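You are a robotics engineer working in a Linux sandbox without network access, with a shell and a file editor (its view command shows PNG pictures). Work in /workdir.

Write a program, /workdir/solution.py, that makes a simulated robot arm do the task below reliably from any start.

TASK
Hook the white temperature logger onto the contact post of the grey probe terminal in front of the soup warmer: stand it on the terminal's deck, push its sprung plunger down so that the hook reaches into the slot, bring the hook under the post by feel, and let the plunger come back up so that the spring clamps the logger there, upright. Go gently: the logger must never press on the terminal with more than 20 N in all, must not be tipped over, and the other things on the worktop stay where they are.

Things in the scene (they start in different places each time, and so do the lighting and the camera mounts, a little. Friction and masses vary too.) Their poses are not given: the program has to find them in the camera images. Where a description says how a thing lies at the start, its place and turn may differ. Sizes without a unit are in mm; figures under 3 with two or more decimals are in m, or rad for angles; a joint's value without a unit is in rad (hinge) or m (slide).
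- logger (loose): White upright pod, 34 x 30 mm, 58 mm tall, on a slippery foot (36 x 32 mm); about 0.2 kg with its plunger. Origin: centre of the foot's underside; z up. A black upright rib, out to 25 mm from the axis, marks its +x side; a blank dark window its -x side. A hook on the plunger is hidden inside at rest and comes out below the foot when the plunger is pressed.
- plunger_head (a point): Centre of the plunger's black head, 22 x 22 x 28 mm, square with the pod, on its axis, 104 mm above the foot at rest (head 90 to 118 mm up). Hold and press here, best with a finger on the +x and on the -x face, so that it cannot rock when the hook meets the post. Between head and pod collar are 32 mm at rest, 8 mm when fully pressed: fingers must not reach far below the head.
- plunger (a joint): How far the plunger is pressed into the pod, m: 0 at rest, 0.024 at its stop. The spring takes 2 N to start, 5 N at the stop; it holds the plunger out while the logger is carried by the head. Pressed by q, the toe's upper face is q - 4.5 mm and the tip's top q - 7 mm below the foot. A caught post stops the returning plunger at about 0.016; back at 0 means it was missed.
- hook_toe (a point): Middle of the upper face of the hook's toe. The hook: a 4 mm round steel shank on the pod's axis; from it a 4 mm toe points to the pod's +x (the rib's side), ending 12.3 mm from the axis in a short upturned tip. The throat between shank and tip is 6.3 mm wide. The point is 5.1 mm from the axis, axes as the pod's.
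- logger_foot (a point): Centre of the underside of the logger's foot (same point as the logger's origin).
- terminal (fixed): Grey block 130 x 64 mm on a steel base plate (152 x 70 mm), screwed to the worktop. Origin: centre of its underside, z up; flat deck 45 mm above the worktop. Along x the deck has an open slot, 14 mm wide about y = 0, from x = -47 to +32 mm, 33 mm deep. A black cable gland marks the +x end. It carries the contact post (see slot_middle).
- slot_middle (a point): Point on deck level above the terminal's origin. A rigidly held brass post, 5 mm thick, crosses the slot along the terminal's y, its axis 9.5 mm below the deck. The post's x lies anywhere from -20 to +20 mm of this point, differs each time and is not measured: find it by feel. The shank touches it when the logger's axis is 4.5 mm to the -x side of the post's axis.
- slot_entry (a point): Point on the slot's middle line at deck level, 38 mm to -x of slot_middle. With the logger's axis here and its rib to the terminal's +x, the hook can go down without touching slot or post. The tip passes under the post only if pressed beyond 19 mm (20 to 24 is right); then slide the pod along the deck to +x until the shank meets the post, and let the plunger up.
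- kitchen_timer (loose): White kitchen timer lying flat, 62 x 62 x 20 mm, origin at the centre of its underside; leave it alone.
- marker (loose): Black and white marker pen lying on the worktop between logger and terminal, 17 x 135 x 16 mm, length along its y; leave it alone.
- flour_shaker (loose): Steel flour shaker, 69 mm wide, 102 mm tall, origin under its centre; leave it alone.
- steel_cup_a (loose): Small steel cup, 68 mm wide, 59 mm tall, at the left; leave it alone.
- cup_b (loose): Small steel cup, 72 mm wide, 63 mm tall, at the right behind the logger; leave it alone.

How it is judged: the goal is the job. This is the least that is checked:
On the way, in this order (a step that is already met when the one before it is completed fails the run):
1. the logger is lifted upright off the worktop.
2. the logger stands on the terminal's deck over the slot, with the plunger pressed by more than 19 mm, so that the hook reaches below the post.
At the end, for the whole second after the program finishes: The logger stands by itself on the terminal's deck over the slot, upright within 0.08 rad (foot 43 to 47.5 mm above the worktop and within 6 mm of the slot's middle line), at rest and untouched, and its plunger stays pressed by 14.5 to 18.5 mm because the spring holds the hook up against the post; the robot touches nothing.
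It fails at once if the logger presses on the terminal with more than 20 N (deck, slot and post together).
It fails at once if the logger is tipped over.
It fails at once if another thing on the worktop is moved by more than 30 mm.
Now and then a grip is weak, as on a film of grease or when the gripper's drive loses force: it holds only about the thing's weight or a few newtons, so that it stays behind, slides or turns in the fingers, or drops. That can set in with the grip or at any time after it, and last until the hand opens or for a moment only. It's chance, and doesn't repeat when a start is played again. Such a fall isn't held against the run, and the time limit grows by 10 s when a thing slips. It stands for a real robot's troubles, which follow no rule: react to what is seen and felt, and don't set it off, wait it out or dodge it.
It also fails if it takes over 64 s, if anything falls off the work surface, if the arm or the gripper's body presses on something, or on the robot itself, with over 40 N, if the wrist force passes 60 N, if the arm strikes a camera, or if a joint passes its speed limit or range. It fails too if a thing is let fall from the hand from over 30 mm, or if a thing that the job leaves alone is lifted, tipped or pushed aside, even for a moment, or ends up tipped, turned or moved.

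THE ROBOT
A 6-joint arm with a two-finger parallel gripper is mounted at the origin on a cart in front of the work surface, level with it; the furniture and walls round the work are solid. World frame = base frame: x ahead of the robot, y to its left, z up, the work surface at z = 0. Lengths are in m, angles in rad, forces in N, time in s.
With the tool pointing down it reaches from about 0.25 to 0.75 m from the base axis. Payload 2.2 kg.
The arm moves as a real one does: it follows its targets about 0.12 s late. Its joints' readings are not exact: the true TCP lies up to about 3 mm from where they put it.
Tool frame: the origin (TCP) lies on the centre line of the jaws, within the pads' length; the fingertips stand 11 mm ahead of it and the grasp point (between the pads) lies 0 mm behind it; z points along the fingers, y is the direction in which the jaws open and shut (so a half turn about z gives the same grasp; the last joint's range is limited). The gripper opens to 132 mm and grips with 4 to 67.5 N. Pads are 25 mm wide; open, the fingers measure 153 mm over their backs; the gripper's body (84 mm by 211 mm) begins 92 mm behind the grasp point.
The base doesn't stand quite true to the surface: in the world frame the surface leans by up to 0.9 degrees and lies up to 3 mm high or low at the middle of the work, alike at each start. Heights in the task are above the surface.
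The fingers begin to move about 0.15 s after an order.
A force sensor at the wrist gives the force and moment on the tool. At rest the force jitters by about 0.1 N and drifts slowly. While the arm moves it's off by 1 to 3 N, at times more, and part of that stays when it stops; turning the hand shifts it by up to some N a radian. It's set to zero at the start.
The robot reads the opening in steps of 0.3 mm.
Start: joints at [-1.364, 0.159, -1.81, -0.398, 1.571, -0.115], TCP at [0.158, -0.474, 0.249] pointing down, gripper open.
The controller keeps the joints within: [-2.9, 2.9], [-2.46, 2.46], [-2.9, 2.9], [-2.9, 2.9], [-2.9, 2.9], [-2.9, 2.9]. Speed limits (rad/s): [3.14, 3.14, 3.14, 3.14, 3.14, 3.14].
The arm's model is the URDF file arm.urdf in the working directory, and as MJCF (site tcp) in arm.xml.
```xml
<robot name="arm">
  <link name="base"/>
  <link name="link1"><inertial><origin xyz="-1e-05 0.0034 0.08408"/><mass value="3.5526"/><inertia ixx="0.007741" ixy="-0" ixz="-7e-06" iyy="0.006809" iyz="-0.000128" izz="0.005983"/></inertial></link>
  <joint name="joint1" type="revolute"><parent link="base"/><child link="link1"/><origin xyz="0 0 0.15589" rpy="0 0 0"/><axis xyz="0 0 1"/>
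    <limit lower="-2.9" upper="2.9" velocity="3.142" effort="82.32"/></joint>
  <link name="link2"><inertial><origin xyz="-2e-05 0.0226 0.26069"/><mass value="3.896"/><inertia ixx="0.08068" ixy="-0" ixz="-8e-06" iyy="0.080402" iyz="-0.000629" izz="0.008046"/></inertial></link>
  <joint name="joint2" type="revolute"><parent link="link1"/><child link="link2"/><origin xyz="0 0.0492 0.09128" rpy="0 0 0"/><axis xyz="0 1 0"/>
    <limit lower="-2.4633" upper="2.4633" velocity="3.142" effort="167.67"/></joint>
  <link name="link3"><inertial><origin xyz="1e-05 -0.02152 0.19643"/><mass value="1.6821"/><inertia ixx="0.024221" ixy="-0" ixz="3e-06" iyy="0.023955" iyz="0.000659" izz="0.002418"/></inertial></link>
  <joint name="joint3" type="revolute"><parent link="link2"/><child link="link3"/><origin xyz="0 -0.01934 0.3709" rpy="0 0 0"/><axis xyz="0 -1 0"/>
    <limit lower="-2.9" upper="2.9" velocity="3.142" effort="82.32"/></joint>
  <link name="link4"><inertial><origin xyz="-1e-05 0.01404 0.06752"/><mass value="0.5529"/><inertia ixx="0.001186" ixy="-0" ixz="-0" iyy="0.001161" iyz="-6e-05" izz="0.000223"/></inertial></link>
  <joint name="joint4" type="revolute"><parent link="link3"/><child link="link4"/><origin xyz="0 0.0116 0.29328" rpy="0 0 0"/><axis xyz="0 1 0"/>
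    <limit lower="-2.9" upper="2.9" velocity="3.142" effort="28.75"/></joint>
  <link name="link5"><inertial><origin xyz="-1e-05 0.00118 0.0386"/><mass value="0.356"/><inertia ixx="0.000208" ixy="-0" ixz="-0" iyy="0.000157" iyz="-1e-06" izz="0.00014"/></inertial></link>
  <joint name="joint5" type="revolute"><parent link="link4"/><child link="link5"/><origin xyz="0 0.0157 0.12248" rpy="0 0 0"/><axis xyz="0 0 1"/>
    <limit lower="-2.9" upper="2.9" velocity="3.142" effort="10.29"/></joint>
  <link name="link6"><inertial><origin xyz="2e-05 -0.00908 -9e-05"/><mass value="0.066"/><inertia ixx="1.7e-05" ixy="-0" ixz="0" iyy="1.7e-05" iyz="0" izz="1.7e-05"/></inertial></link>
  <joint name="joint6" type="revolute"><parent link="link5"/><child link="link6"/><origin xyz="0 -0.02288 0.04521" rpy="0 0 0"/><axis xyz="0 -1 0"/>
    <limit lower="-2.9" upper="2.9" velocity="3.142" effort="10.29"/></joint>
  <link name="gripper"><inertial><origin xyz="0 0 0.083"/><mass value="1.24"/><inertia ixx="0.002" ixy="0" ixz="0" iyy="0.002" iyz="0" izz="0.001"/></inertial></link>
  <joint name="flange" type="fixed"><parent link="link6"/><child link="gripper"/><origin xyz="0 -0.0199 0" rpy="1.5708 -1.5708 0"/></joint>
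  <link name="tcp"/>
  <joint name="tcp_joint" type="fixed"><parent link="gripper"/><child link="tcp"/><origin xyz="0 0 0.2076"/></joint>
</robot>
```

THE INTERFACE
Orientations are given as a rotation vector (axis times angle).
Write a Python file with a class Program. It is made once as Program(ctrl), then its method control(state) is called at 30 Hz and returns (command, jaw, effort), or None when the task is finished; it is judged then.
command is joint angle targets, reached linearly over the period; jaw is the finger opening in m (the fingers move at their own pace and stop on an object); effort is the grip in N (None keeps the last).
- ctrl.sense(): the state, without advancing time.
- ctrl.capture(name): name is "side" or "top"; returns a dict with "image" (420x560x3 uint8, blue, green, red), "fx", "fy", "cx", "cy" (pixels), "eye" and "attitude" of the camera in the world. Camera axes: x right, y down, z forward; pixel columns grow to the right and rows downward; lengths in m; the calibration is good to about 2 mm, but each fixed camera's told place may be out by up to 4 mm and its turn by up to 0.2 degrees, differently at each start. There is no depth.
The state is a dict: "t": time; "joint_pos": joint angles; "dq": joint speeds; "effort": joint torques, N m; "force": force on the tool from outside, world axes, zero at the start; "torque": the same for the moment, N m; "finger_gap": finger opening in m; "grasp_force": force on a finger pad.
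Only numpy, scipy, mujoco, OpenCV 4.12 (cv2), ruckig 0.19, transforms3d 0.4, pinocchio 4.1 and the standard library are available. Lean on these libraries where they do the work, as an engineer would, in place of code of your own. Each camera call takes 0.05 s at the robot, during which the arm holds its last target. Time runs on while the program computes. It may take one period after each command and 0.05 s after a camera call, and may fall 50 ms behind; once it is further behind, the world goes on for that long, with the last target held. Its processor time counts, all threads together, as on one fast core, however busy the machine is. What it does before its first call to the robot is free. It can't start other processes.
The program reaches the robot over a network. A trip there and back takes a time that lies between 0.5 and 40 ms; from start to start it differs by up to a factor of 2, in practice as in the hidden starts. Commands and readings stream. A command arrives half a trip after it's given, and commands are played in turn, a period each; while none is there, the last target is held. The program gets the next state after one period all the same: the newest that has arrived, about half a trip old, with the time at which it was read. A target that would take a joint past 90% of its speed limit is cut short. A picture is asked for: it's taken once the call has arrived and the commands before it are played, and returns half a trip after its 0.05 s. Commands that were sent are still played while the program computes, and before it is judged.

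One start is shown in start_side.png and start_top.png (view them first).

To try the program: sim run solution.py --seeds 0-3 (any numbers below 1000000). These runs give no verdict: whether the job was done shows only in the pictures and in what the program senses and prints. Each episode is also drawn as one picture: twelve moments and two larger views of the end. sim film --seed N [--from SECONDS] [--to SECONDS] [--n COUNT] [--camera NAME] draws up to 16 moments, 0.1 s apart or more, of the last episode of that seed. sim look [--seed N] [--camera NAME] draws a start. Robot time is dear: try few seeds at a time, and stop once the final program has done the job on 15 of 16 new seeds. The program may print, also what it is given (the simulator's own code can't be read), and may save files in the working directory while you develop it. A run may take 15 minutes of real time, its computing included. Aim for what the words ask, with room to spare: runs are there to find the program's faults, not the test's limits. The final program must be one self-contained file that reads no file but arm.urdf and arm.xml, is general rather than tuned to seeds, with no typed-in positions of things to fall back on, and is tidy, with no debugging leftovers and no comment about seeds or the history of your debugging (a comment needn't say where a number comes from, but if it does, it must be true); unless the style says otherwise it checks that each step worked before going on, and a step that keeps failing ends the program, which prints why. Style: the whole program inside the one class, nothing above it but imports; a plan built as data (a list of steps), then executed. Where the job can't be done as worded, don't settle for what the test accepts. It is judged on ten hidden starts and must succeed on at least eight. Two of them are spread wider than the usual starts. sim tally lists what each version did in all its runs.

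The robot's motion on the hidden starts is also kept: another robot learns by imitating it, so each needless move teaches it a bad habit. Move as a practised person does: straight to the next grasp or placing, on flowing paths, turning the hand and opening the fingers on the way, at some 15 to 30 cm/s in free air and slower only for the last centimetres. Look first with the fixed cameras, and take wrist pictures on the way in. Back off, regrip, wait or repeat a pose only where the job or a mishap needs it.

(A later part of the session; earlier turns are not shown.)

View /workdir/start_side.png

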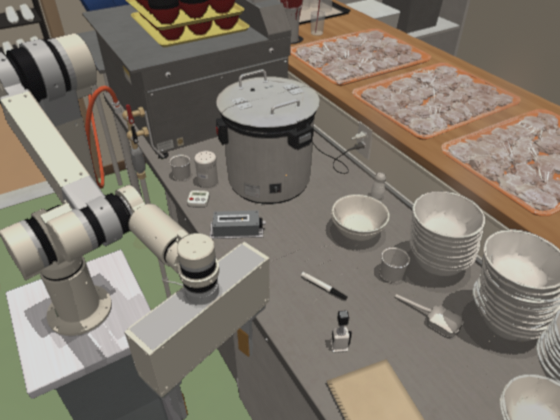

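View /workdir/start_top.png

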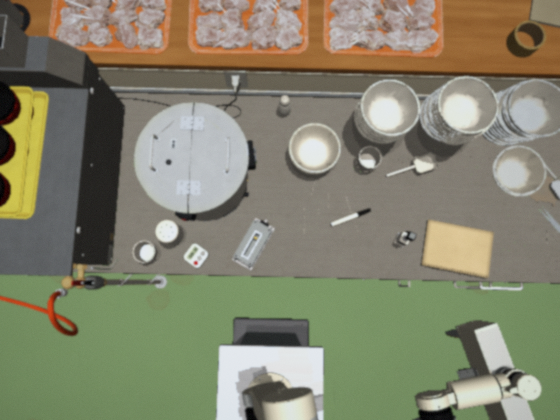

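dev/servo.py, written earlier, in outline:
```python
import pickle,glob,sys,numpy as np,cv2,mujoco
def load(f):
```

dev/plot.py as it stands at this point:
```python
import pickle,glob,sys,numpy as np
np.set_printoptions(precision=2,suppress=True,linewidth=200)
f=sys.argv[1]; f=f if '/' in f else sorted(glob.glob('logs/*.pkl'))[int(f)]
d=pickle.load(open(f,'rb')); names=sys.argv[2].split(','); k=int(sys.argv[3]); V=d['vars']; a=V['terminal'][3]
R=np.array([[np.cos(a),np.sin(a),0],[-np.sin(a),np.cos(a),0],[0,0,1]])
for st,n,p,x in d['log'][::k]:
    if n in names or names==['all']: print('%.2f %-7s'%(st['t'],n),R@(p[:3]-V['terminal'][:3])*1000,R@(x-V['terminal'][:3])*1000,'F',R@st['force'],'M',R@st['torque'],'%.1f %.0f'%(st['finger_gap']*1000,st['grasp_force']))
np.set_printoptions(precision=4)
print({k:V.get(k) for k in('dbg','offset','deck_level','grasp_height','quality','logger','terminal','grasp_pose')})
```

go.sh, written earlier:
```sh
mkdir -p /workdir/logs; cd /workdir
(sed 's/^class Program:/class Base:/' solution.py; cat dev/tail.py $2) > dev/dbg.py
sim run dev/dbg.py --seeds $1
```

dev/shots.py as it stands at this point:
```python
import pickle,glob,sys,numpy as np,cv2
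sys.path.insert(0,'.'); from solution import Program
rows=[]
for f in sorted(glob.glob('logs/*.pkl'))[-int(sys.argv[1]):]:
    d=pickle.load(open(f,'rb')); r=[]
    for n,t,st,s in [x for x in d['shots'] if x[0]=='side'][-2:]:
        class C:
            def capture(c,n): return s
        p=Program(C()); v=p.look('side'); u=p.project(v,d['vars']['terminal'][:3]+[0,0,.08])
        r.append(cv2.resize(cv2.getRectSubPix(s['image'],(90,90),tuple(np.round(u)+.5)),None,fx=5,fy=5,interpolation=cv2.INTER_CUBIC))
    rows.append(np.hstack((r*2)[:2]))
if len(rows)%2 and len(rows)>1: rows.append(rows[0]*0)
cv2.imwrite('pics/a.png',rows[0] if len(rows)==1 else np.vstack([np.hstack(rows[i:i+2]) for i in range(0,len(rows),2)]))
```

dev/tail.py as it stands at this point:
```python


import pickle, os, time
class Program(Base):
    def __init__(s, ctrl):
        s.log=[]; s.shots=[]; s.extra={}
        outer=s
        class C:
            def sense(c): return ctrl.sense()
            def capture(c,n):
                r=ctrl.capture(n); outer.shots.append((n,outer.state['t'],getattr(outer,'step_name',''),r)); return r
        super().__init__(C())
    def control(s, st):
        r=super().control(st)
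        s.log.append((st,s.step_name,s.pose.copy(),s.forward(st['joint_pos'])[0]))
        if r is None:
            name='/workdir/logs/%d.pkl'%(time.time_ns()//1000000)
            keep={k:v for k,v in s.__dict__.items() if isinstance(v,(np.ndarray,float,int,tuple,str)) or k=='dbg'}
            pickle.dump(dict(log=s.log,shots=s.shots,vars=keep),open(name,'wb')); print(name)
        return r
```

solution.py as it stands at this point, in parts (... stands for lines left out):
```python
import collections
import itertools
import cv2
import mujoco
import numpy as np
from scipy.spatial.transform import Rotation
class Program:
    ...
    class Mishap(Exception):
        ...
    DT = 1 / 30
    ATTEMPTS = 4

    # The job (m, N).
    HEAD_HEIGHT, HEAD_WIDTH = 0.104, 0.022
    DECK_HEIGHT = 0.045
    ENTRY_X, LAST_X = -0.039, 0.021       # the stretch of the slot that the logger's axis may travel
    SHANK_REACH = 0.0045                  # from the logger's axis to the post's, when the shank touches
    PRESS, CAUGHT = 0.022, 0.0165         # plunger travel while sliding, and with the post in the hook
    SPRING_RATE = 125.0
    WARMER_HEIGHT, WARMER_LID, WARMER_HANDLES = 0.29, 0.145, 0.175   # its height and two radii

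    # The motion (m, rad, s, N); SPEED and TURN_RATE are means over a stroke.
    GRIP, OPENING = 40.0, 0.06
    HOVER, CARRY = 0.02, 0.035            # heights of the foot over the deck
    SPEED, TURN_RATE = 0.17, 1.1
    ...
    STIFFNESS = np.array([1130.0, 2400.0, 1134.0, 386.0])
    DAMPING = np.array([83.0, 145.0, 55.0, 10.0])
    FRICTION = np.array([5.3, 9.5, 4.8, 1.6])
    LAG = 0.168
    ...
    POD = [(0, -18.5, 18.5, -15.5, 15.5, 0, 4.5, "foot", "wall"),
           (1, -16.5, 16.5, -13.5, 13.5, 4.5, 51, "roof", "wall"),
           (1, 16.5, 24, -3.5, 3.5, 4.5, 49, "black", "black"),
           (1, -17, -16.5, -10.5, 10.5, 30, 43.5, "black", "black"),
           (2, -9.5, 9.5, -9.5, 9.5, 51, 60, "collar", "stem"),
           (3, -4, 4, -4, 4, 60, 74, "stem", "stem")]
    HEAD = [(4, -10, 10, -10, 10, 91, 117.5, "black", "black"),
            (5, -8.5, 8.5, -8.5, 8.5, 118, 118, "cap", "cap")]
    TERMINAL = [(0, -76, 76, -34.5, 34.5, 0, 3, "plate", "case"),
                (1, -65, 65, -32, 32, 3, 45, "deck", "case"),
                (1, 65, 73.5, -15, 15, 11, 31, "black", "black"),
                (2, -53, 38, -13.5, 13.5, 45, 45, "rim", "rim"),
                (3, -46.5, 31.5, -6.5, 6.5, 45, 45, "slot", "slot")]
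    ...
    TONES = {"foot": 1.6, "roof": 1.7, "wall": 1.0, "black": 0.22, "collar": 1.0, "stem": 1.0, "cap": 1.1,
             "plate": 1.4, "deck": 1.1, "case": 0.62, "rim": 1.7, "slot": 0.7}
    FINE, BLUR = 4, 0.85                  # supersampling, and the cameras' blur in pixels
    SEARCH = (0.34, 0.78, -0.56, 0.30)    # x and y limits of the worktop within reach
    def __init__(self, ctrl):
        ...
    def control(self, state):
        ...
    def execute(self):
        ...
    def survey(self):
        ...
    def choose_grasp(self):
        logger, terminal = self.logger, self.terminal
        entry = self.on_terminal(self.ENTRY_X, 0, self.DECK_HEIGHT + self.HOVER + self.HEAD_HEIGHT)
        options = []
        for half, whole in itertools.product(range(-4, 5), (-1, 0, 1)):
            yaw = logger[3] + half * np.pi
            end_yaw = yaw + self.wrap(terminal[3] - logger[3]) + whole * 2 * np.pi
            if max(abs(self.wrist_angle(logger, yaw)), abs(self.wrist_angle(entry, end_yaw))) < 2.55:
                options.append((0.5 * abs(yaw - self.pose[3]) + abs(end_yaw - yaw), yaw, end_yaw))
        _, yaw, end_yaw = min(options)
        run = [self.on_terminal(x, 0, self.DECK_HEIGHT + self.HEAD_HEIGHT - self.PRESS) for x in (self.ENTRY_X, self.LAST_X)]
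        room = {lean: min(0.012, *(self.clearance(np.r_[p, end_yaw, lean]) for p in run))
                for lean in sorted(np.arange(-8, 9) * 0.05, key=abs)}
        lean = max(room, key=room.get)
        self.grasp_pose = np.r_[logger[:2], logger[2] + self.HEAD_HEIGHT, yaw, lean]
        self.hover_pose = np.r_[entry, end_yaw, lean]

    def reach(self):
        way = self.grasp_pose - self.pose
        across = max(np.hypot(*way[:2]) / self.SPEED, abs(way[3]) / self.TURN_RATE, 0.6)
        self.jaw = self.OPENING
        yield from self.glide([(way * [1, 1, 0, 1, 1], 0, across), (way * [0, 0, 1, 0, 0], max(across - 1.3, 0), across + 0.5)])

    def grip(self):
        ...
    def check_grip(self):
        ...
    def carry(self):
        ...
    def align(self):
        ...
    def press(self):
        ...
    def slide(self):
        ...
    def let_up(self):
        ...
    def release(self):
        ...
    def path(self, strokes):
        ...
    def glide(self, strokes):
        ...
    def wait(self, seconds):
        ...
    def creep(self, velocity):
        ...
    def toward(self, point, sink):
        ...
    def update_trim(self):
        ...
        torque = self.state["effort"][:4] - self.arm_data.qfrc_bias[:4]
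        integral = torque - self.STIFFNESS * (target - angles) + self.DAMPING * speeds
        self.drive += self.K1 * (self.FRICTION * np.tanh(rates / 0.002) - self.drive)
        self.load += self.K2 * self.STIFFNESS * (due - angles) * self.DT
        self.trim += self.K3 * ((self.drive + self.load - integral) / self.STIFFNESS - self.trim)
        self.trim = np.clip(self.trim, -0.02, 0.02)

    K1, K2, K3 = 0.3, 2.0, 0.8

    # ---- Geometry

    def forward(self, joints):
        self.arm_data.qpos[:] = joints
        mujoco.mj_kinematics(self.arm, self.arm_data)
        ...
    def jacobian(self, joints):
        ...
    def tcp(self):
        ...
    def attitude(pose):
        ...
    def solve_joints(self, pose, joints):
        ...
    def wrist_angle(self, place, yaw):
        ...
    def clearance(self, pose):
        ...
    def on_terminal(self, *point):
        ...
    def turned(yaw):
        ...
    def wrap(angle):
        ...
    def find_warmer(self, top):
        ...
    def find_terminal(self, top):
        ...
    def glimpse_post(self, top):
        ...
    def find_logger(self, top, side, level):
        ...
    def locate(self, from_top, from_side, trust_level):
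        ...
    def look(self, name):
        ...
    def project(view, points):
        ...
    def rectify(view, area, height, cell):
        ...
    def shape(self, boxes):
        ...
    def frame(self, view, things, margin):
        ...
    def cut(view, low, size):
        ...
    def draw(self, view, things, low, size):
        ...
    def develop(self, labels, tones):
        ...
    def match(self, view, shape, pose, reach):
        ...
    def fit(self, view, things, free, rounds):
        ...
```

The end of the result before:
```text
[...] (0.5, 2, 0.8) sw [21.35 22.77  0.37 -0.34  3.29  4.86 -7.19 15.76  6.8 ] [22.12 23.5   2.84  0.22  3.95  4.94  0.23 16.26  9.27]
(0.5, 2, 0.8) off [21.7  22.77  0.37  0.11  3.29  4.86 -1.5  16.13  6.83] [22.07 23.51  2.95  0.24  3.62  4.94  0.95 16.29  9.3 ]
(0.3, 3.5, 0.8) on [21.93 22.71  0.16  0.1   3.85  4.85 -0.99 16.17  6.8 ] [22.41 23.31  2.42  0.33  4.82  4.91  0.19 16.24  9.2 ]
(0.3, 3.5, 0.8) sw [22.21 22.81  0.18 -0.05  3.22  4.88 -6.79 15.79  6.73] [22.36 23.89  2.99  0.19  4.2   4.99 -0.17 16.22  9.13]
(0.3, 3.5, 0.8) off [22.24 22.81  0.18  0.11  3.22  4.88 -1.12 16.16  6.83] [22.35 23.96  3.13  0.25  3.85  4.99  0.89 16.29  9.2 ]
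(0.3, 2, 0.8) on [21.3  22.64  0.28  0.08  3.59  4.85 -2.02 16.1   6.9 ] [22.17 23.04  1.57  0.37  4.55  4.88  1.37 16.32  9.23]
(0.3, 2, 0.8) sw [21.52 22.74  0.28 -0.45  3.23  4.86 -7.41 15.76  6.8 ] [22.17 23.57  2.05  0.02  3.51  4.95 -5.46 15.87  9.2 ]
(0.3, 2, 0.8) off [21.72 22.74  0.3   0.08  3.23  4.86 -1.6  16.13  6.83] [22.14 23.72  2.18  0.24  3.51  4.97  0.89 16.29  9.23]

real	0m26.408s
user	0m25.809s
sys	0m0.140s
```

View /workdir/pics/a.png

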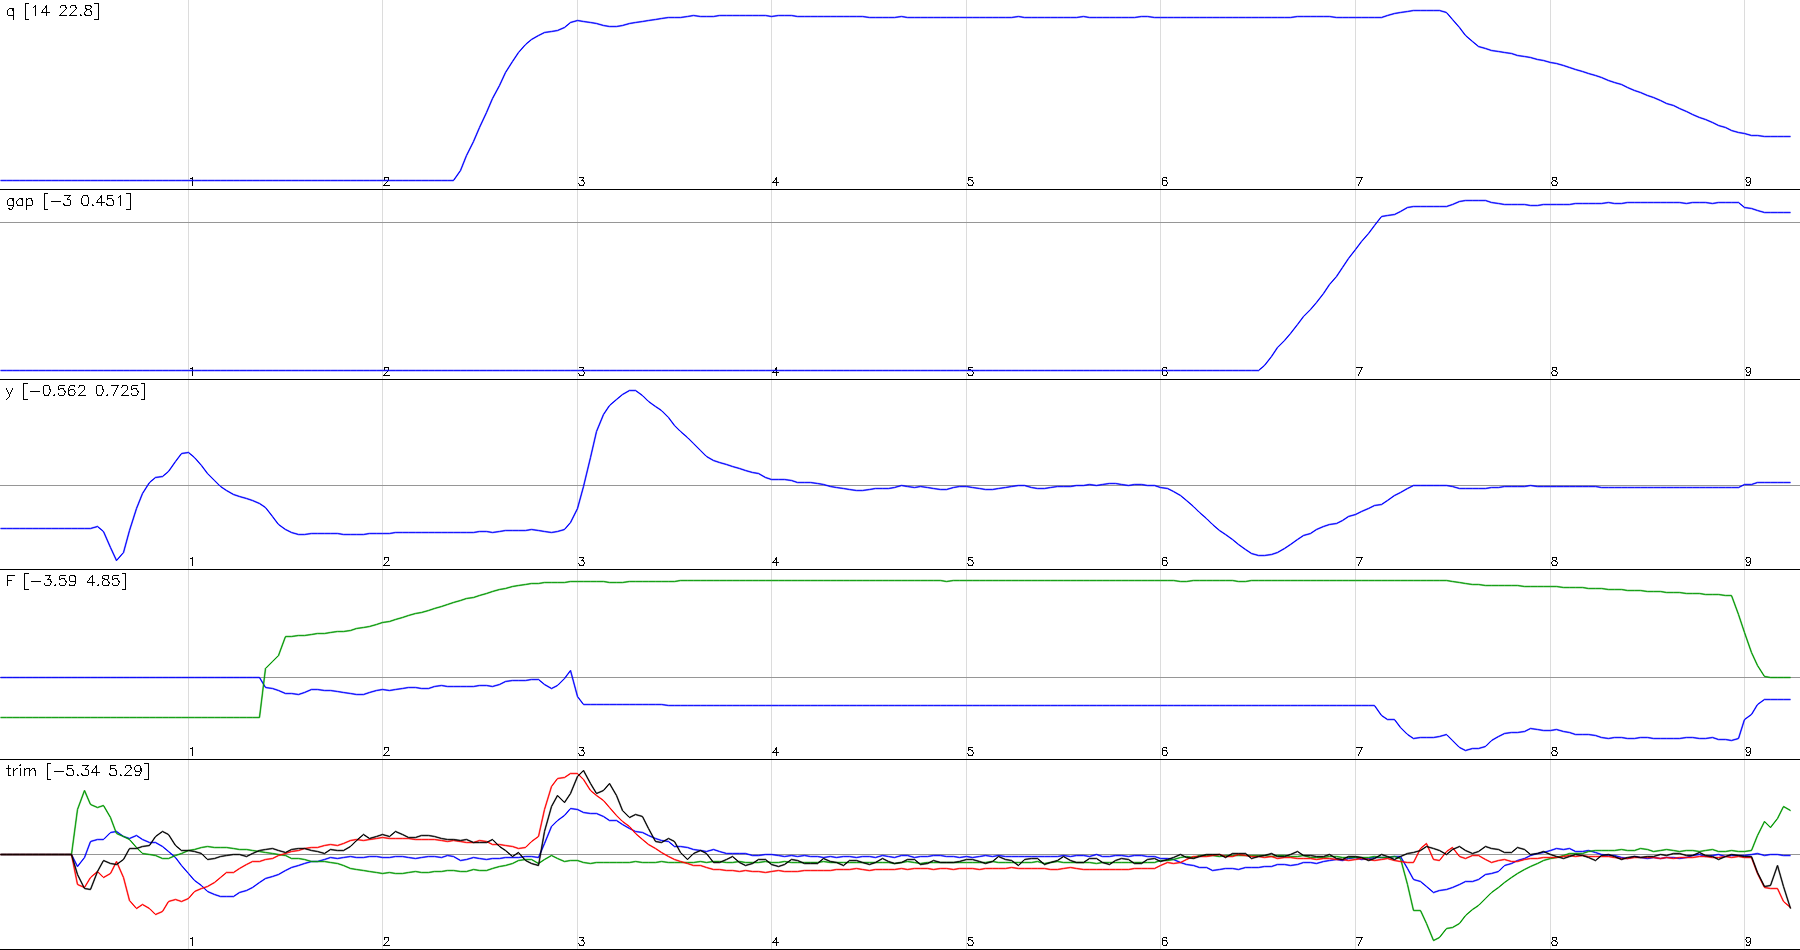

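```bash
cd /workdir; sed -i 's/K1, K2, K3 = 0.3, 2.0, 0.8/K1, K2, K3 = 0.2, 2.0, 0.8/; s/PRESS, CAUGHT = 0.022, 0.0165  /PRESS, CAUGHT = 0.0215, 0.0165 /' solution.py
sed -i "s/s.forward(st\['joint_pos'\])\[0\]))/s.forward(st['joint_pos'])[0],s.sent[-1][2] if s.sent else st['joint_pos']))/" dev/tail.py
cat > dev/pl.py <<'E'
import pickle,glob,sys,numpy as np,cv2
sys.path.insert(0,'dev'); from servo import plot
np.set_printoptions(precision=4,suppress=True,linewidth=200)
rows=[]
for k in sys.argv[1:]:
    d=pickle.load(open(sorted(glob.glob('logs/*.pkl'))[int(k)],'rb')); V=d['vars']; a=V['terminal'][3]
    R=np.array([[np.cos(a),np.sin(a),0],[-np.sin(a),np.cos(a),0],[0,0,1]])
    i0=[l[1] for l in d['log']].index('press'); L=d['log'][i0-3:]
    t=np.array([l[0]['t'] for l in L]); X=(np.array([l[3] for l in L])-V['entry'])@R.T*1e3; P=(np.array([l[2][:3] for l in L])-V['entry'])@R.T*1e3
    F=np.array([l[0]['force'] for l in L])@R.T; M=np.array([l[0]['torque'] for l in L])@R.T; F-=F[2]; M-=M[2]
    E=X-np.array([np.interp(t-.168,t,P[:,j]) for j in range(3)]).T
    plot([('z',[np.clip(X[:,2],-30,2)]),('err xyz',list(np.clip(E,-3,3).T)),('F',list(F.T)),('M',list(M.T))],t,'pics/a.png'); rows.append(cv2.imread('pics/a.png'))
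    print({k:V.get(k) for k in('surprise','rate','post_x','sp','felt_x','caught_at','quality','grasp_pose')})
cv2.imwrite('pics/b.png',np.vstack(rows))
E
bash dev/go.sh 1-2; python dev/pl.py -2 -1; python dev/shots.py 2
```

View /workdir/pics/b.png

View /workdir/pics/a.png

```text
seed 1: ran (16.28 s, 0.26 s of it while the program computed)
  peaks (forces smoothed over 0.04 s; joint_speed as a share of its limit): {'wrist_N': 5.47, 'joint_speed': 0.38}
  printed:
    /workdir/logs/1799214565270.pkl
seed 2: ran (16.79 s, 0.28 s of it while the program computed)
  peaks (forces smoothed over 0.04 s; joint_speed as a share of its limit): {'wrist_N': 5.33, 'joint_speed': 0.71}
  printed:
    /workdir/logs/1799214565130.pkl
seed 1 drawn, picture: /workdir/pics/film_19_1.png
seed 2 drawn, picture: /workdir/pics/film_19_2.png
2 run
{'surprise': np.float64(0.0013236329329089358), 'rate': np.float64(106.77513029293995), 'post_x': np.float64(0.0038223847258996016), 'sp': np.float64(78.23519134521484), 'felt_x': np.float64(-0.0007532925485944086), 'caught_at': np.float64(0.016410998670524812), 'quality': np.float64(0.8077525544214593), 'grasp_pose': array([ 0.6248, -0.3219,  0.1055, -1.1257,  0.    ])}
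{'surprise': np.float64(0.0007348812554435757), 'rate': np.float64(103.48416527977308), 'post_x': np.float64(-0.007567645323809295), 'sp': np.float64(67.33268356323242), 'felt_x': np.float64(-0.008003680846039873), 'caught_at': np.float64(0.016424058230476574), 'quality': np.float64(0.845242615327987), 'grasp_pose': array([ 0.627 , -0.2356,  0.1024, -2.6715, -0.4   ])}
```

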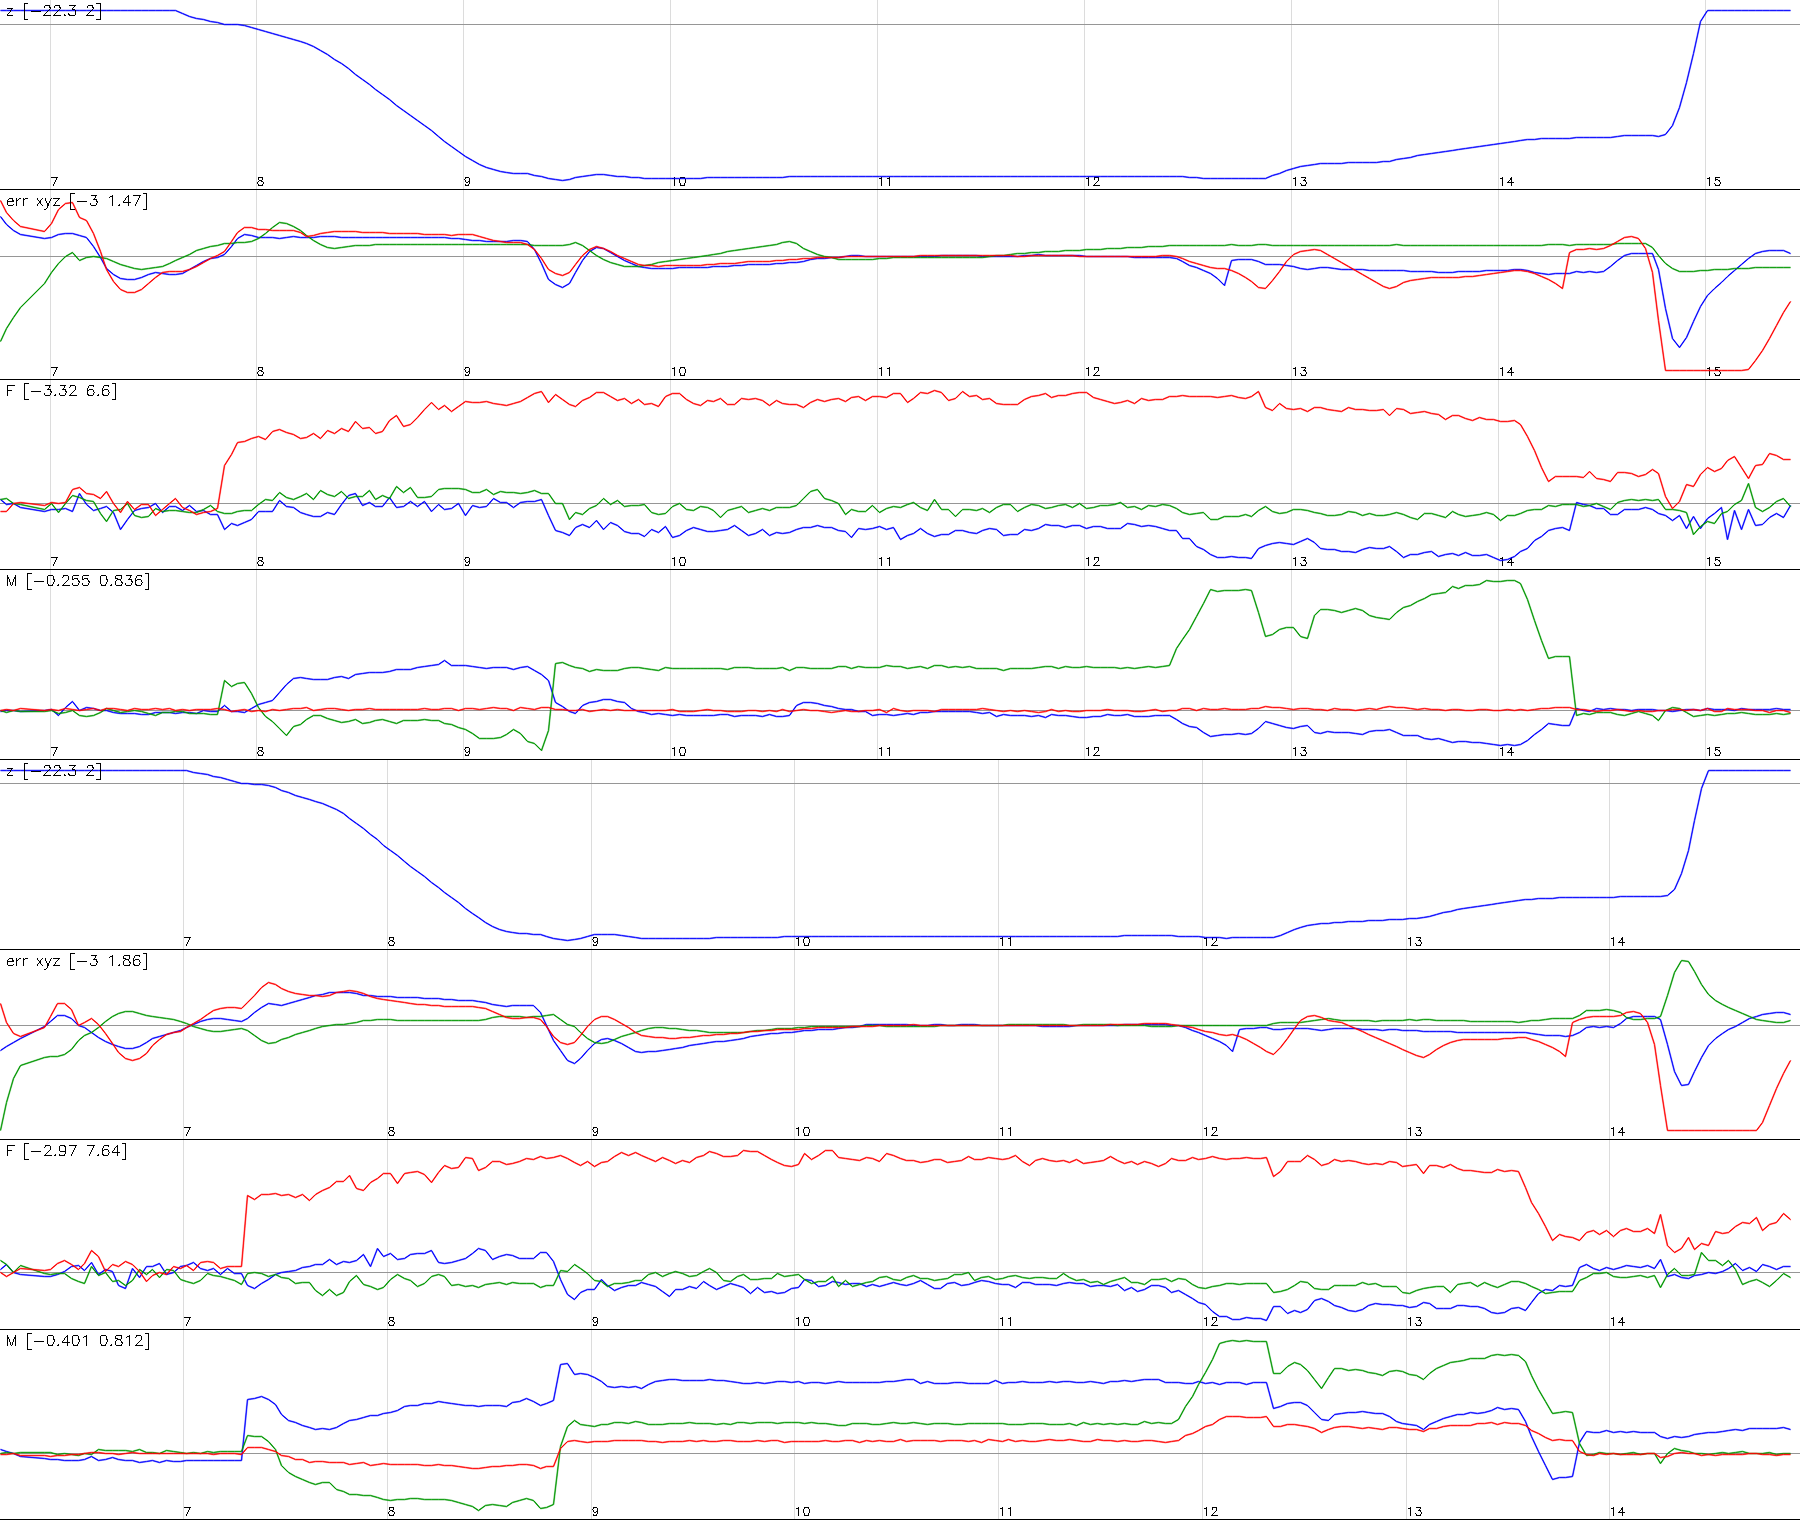

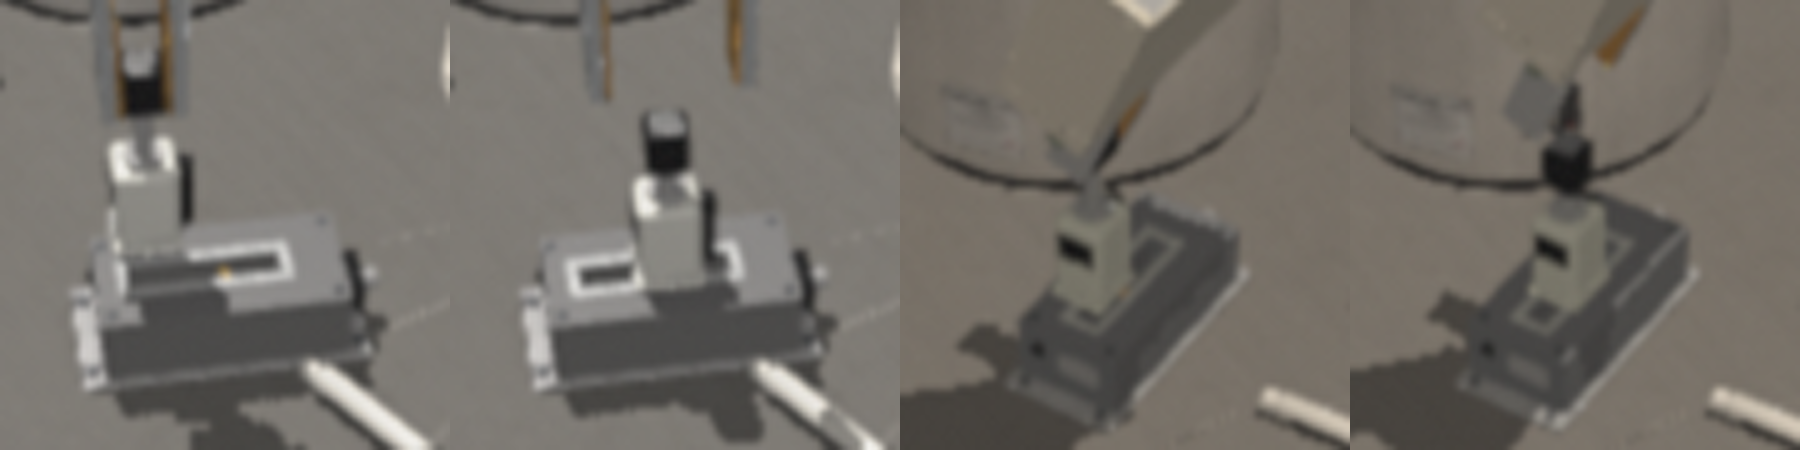

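```bash
cd /workdir; cat > dev/hov.py <<'E'
import pickle,glob,sys,numpy as np,cv2
sys.path.insert(0,'.'); from solution import Program
np.set_printoptions(precision=1,suppress=True,linewidth=200)
rows=[]
for f in sorted(glob.glob('logs/*.pkl'))[1:]:
    d=pickle.load(open(f,'rb')); V=d['vars']; S=iter(d['shots'])
    class C:
        def capture(c,n): return next(S)[3]
    p=Program(C()); top,s0,s1,s2=[p.look('') for _ in range(4)]; g=V['dbg']; R=p.turned(V['terminal'][3])
    (t0,),q0=p.fit(s0,[(p.terminal_shape,g['things'][0])],[(0,0),(0,1)],8); im=list(p.pic)
    (t1,h),q1=p.fit(s1,list(zip((p.terminal_shape,p.pod_shape),g['things'])),[(0,0),(0,1),(1,0),(1,1),(1,3)],8); im+=p.pic
    e=np.r_[t0[:3]+R@[V['post_x']-.0045,0,.045],t0[3]]
    (t2,l,hd),q2=p.fit(s2,[(p.terminal_shape,t0),(p.pod_shape,e),(p.head_shape,e-[0,0,.0165,0])],[(0,0),(0,1),(1,0),(1,1),(2,0),(2,1)],8); im+=p.pic
    r=lambda a,b:(a-b)[:3]@R*1e3
    print('t0-pred',r(t0,g['things'][0]),'t1-t0',r(t1,t0),'t2-t0',r(t2,t0),'held-pred',r(h,g['things'][1]),'end pod',r(l,e),'head',r(hd,l),'felt',round((V['felt_x']-V['post_x']+.0045)*1e3,1),round(q0,2),round(q1,2),round(q2,2))
    rows.append(np.hstack([cv2.resize(np.pad(np.clip(a*120,0,255),((0,90),(0,90)))[:76,:76].astype(np.uint8),None,fx=4,fy=4,interpolation=cv2.INTER_CUBIC) for a in im]))
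cv2.imwrite('pics/a.png',np.vstack(rows[-6:]))
E
python dev/hov.py
```

View /workdir/pics/a.png

```text
t0-pred [-0.2 -2.   0. ] t1-t0 [-0.1 -0.1  0. ] t2-t0 [-0.1 -0.2  0. ] held-pred [ 1.6 10.7  0. ] end pod [-0.8  0.9  0. ] head [  0.6   1.1 -16.5] felt -0.1 0.89 0.81 0.84
t0-pred [-1.4 -0.9  0. ] t1-t0 [-2.3  1.2  0. ] t2-t0 [-0.7  1.3  0. ] held-pred [2.2 1.  0. ] end pod [1.1 0.4 0. ] head [  0.2  -0.3 -16.5] felt 4.1 0.89 0.85 0.85
```

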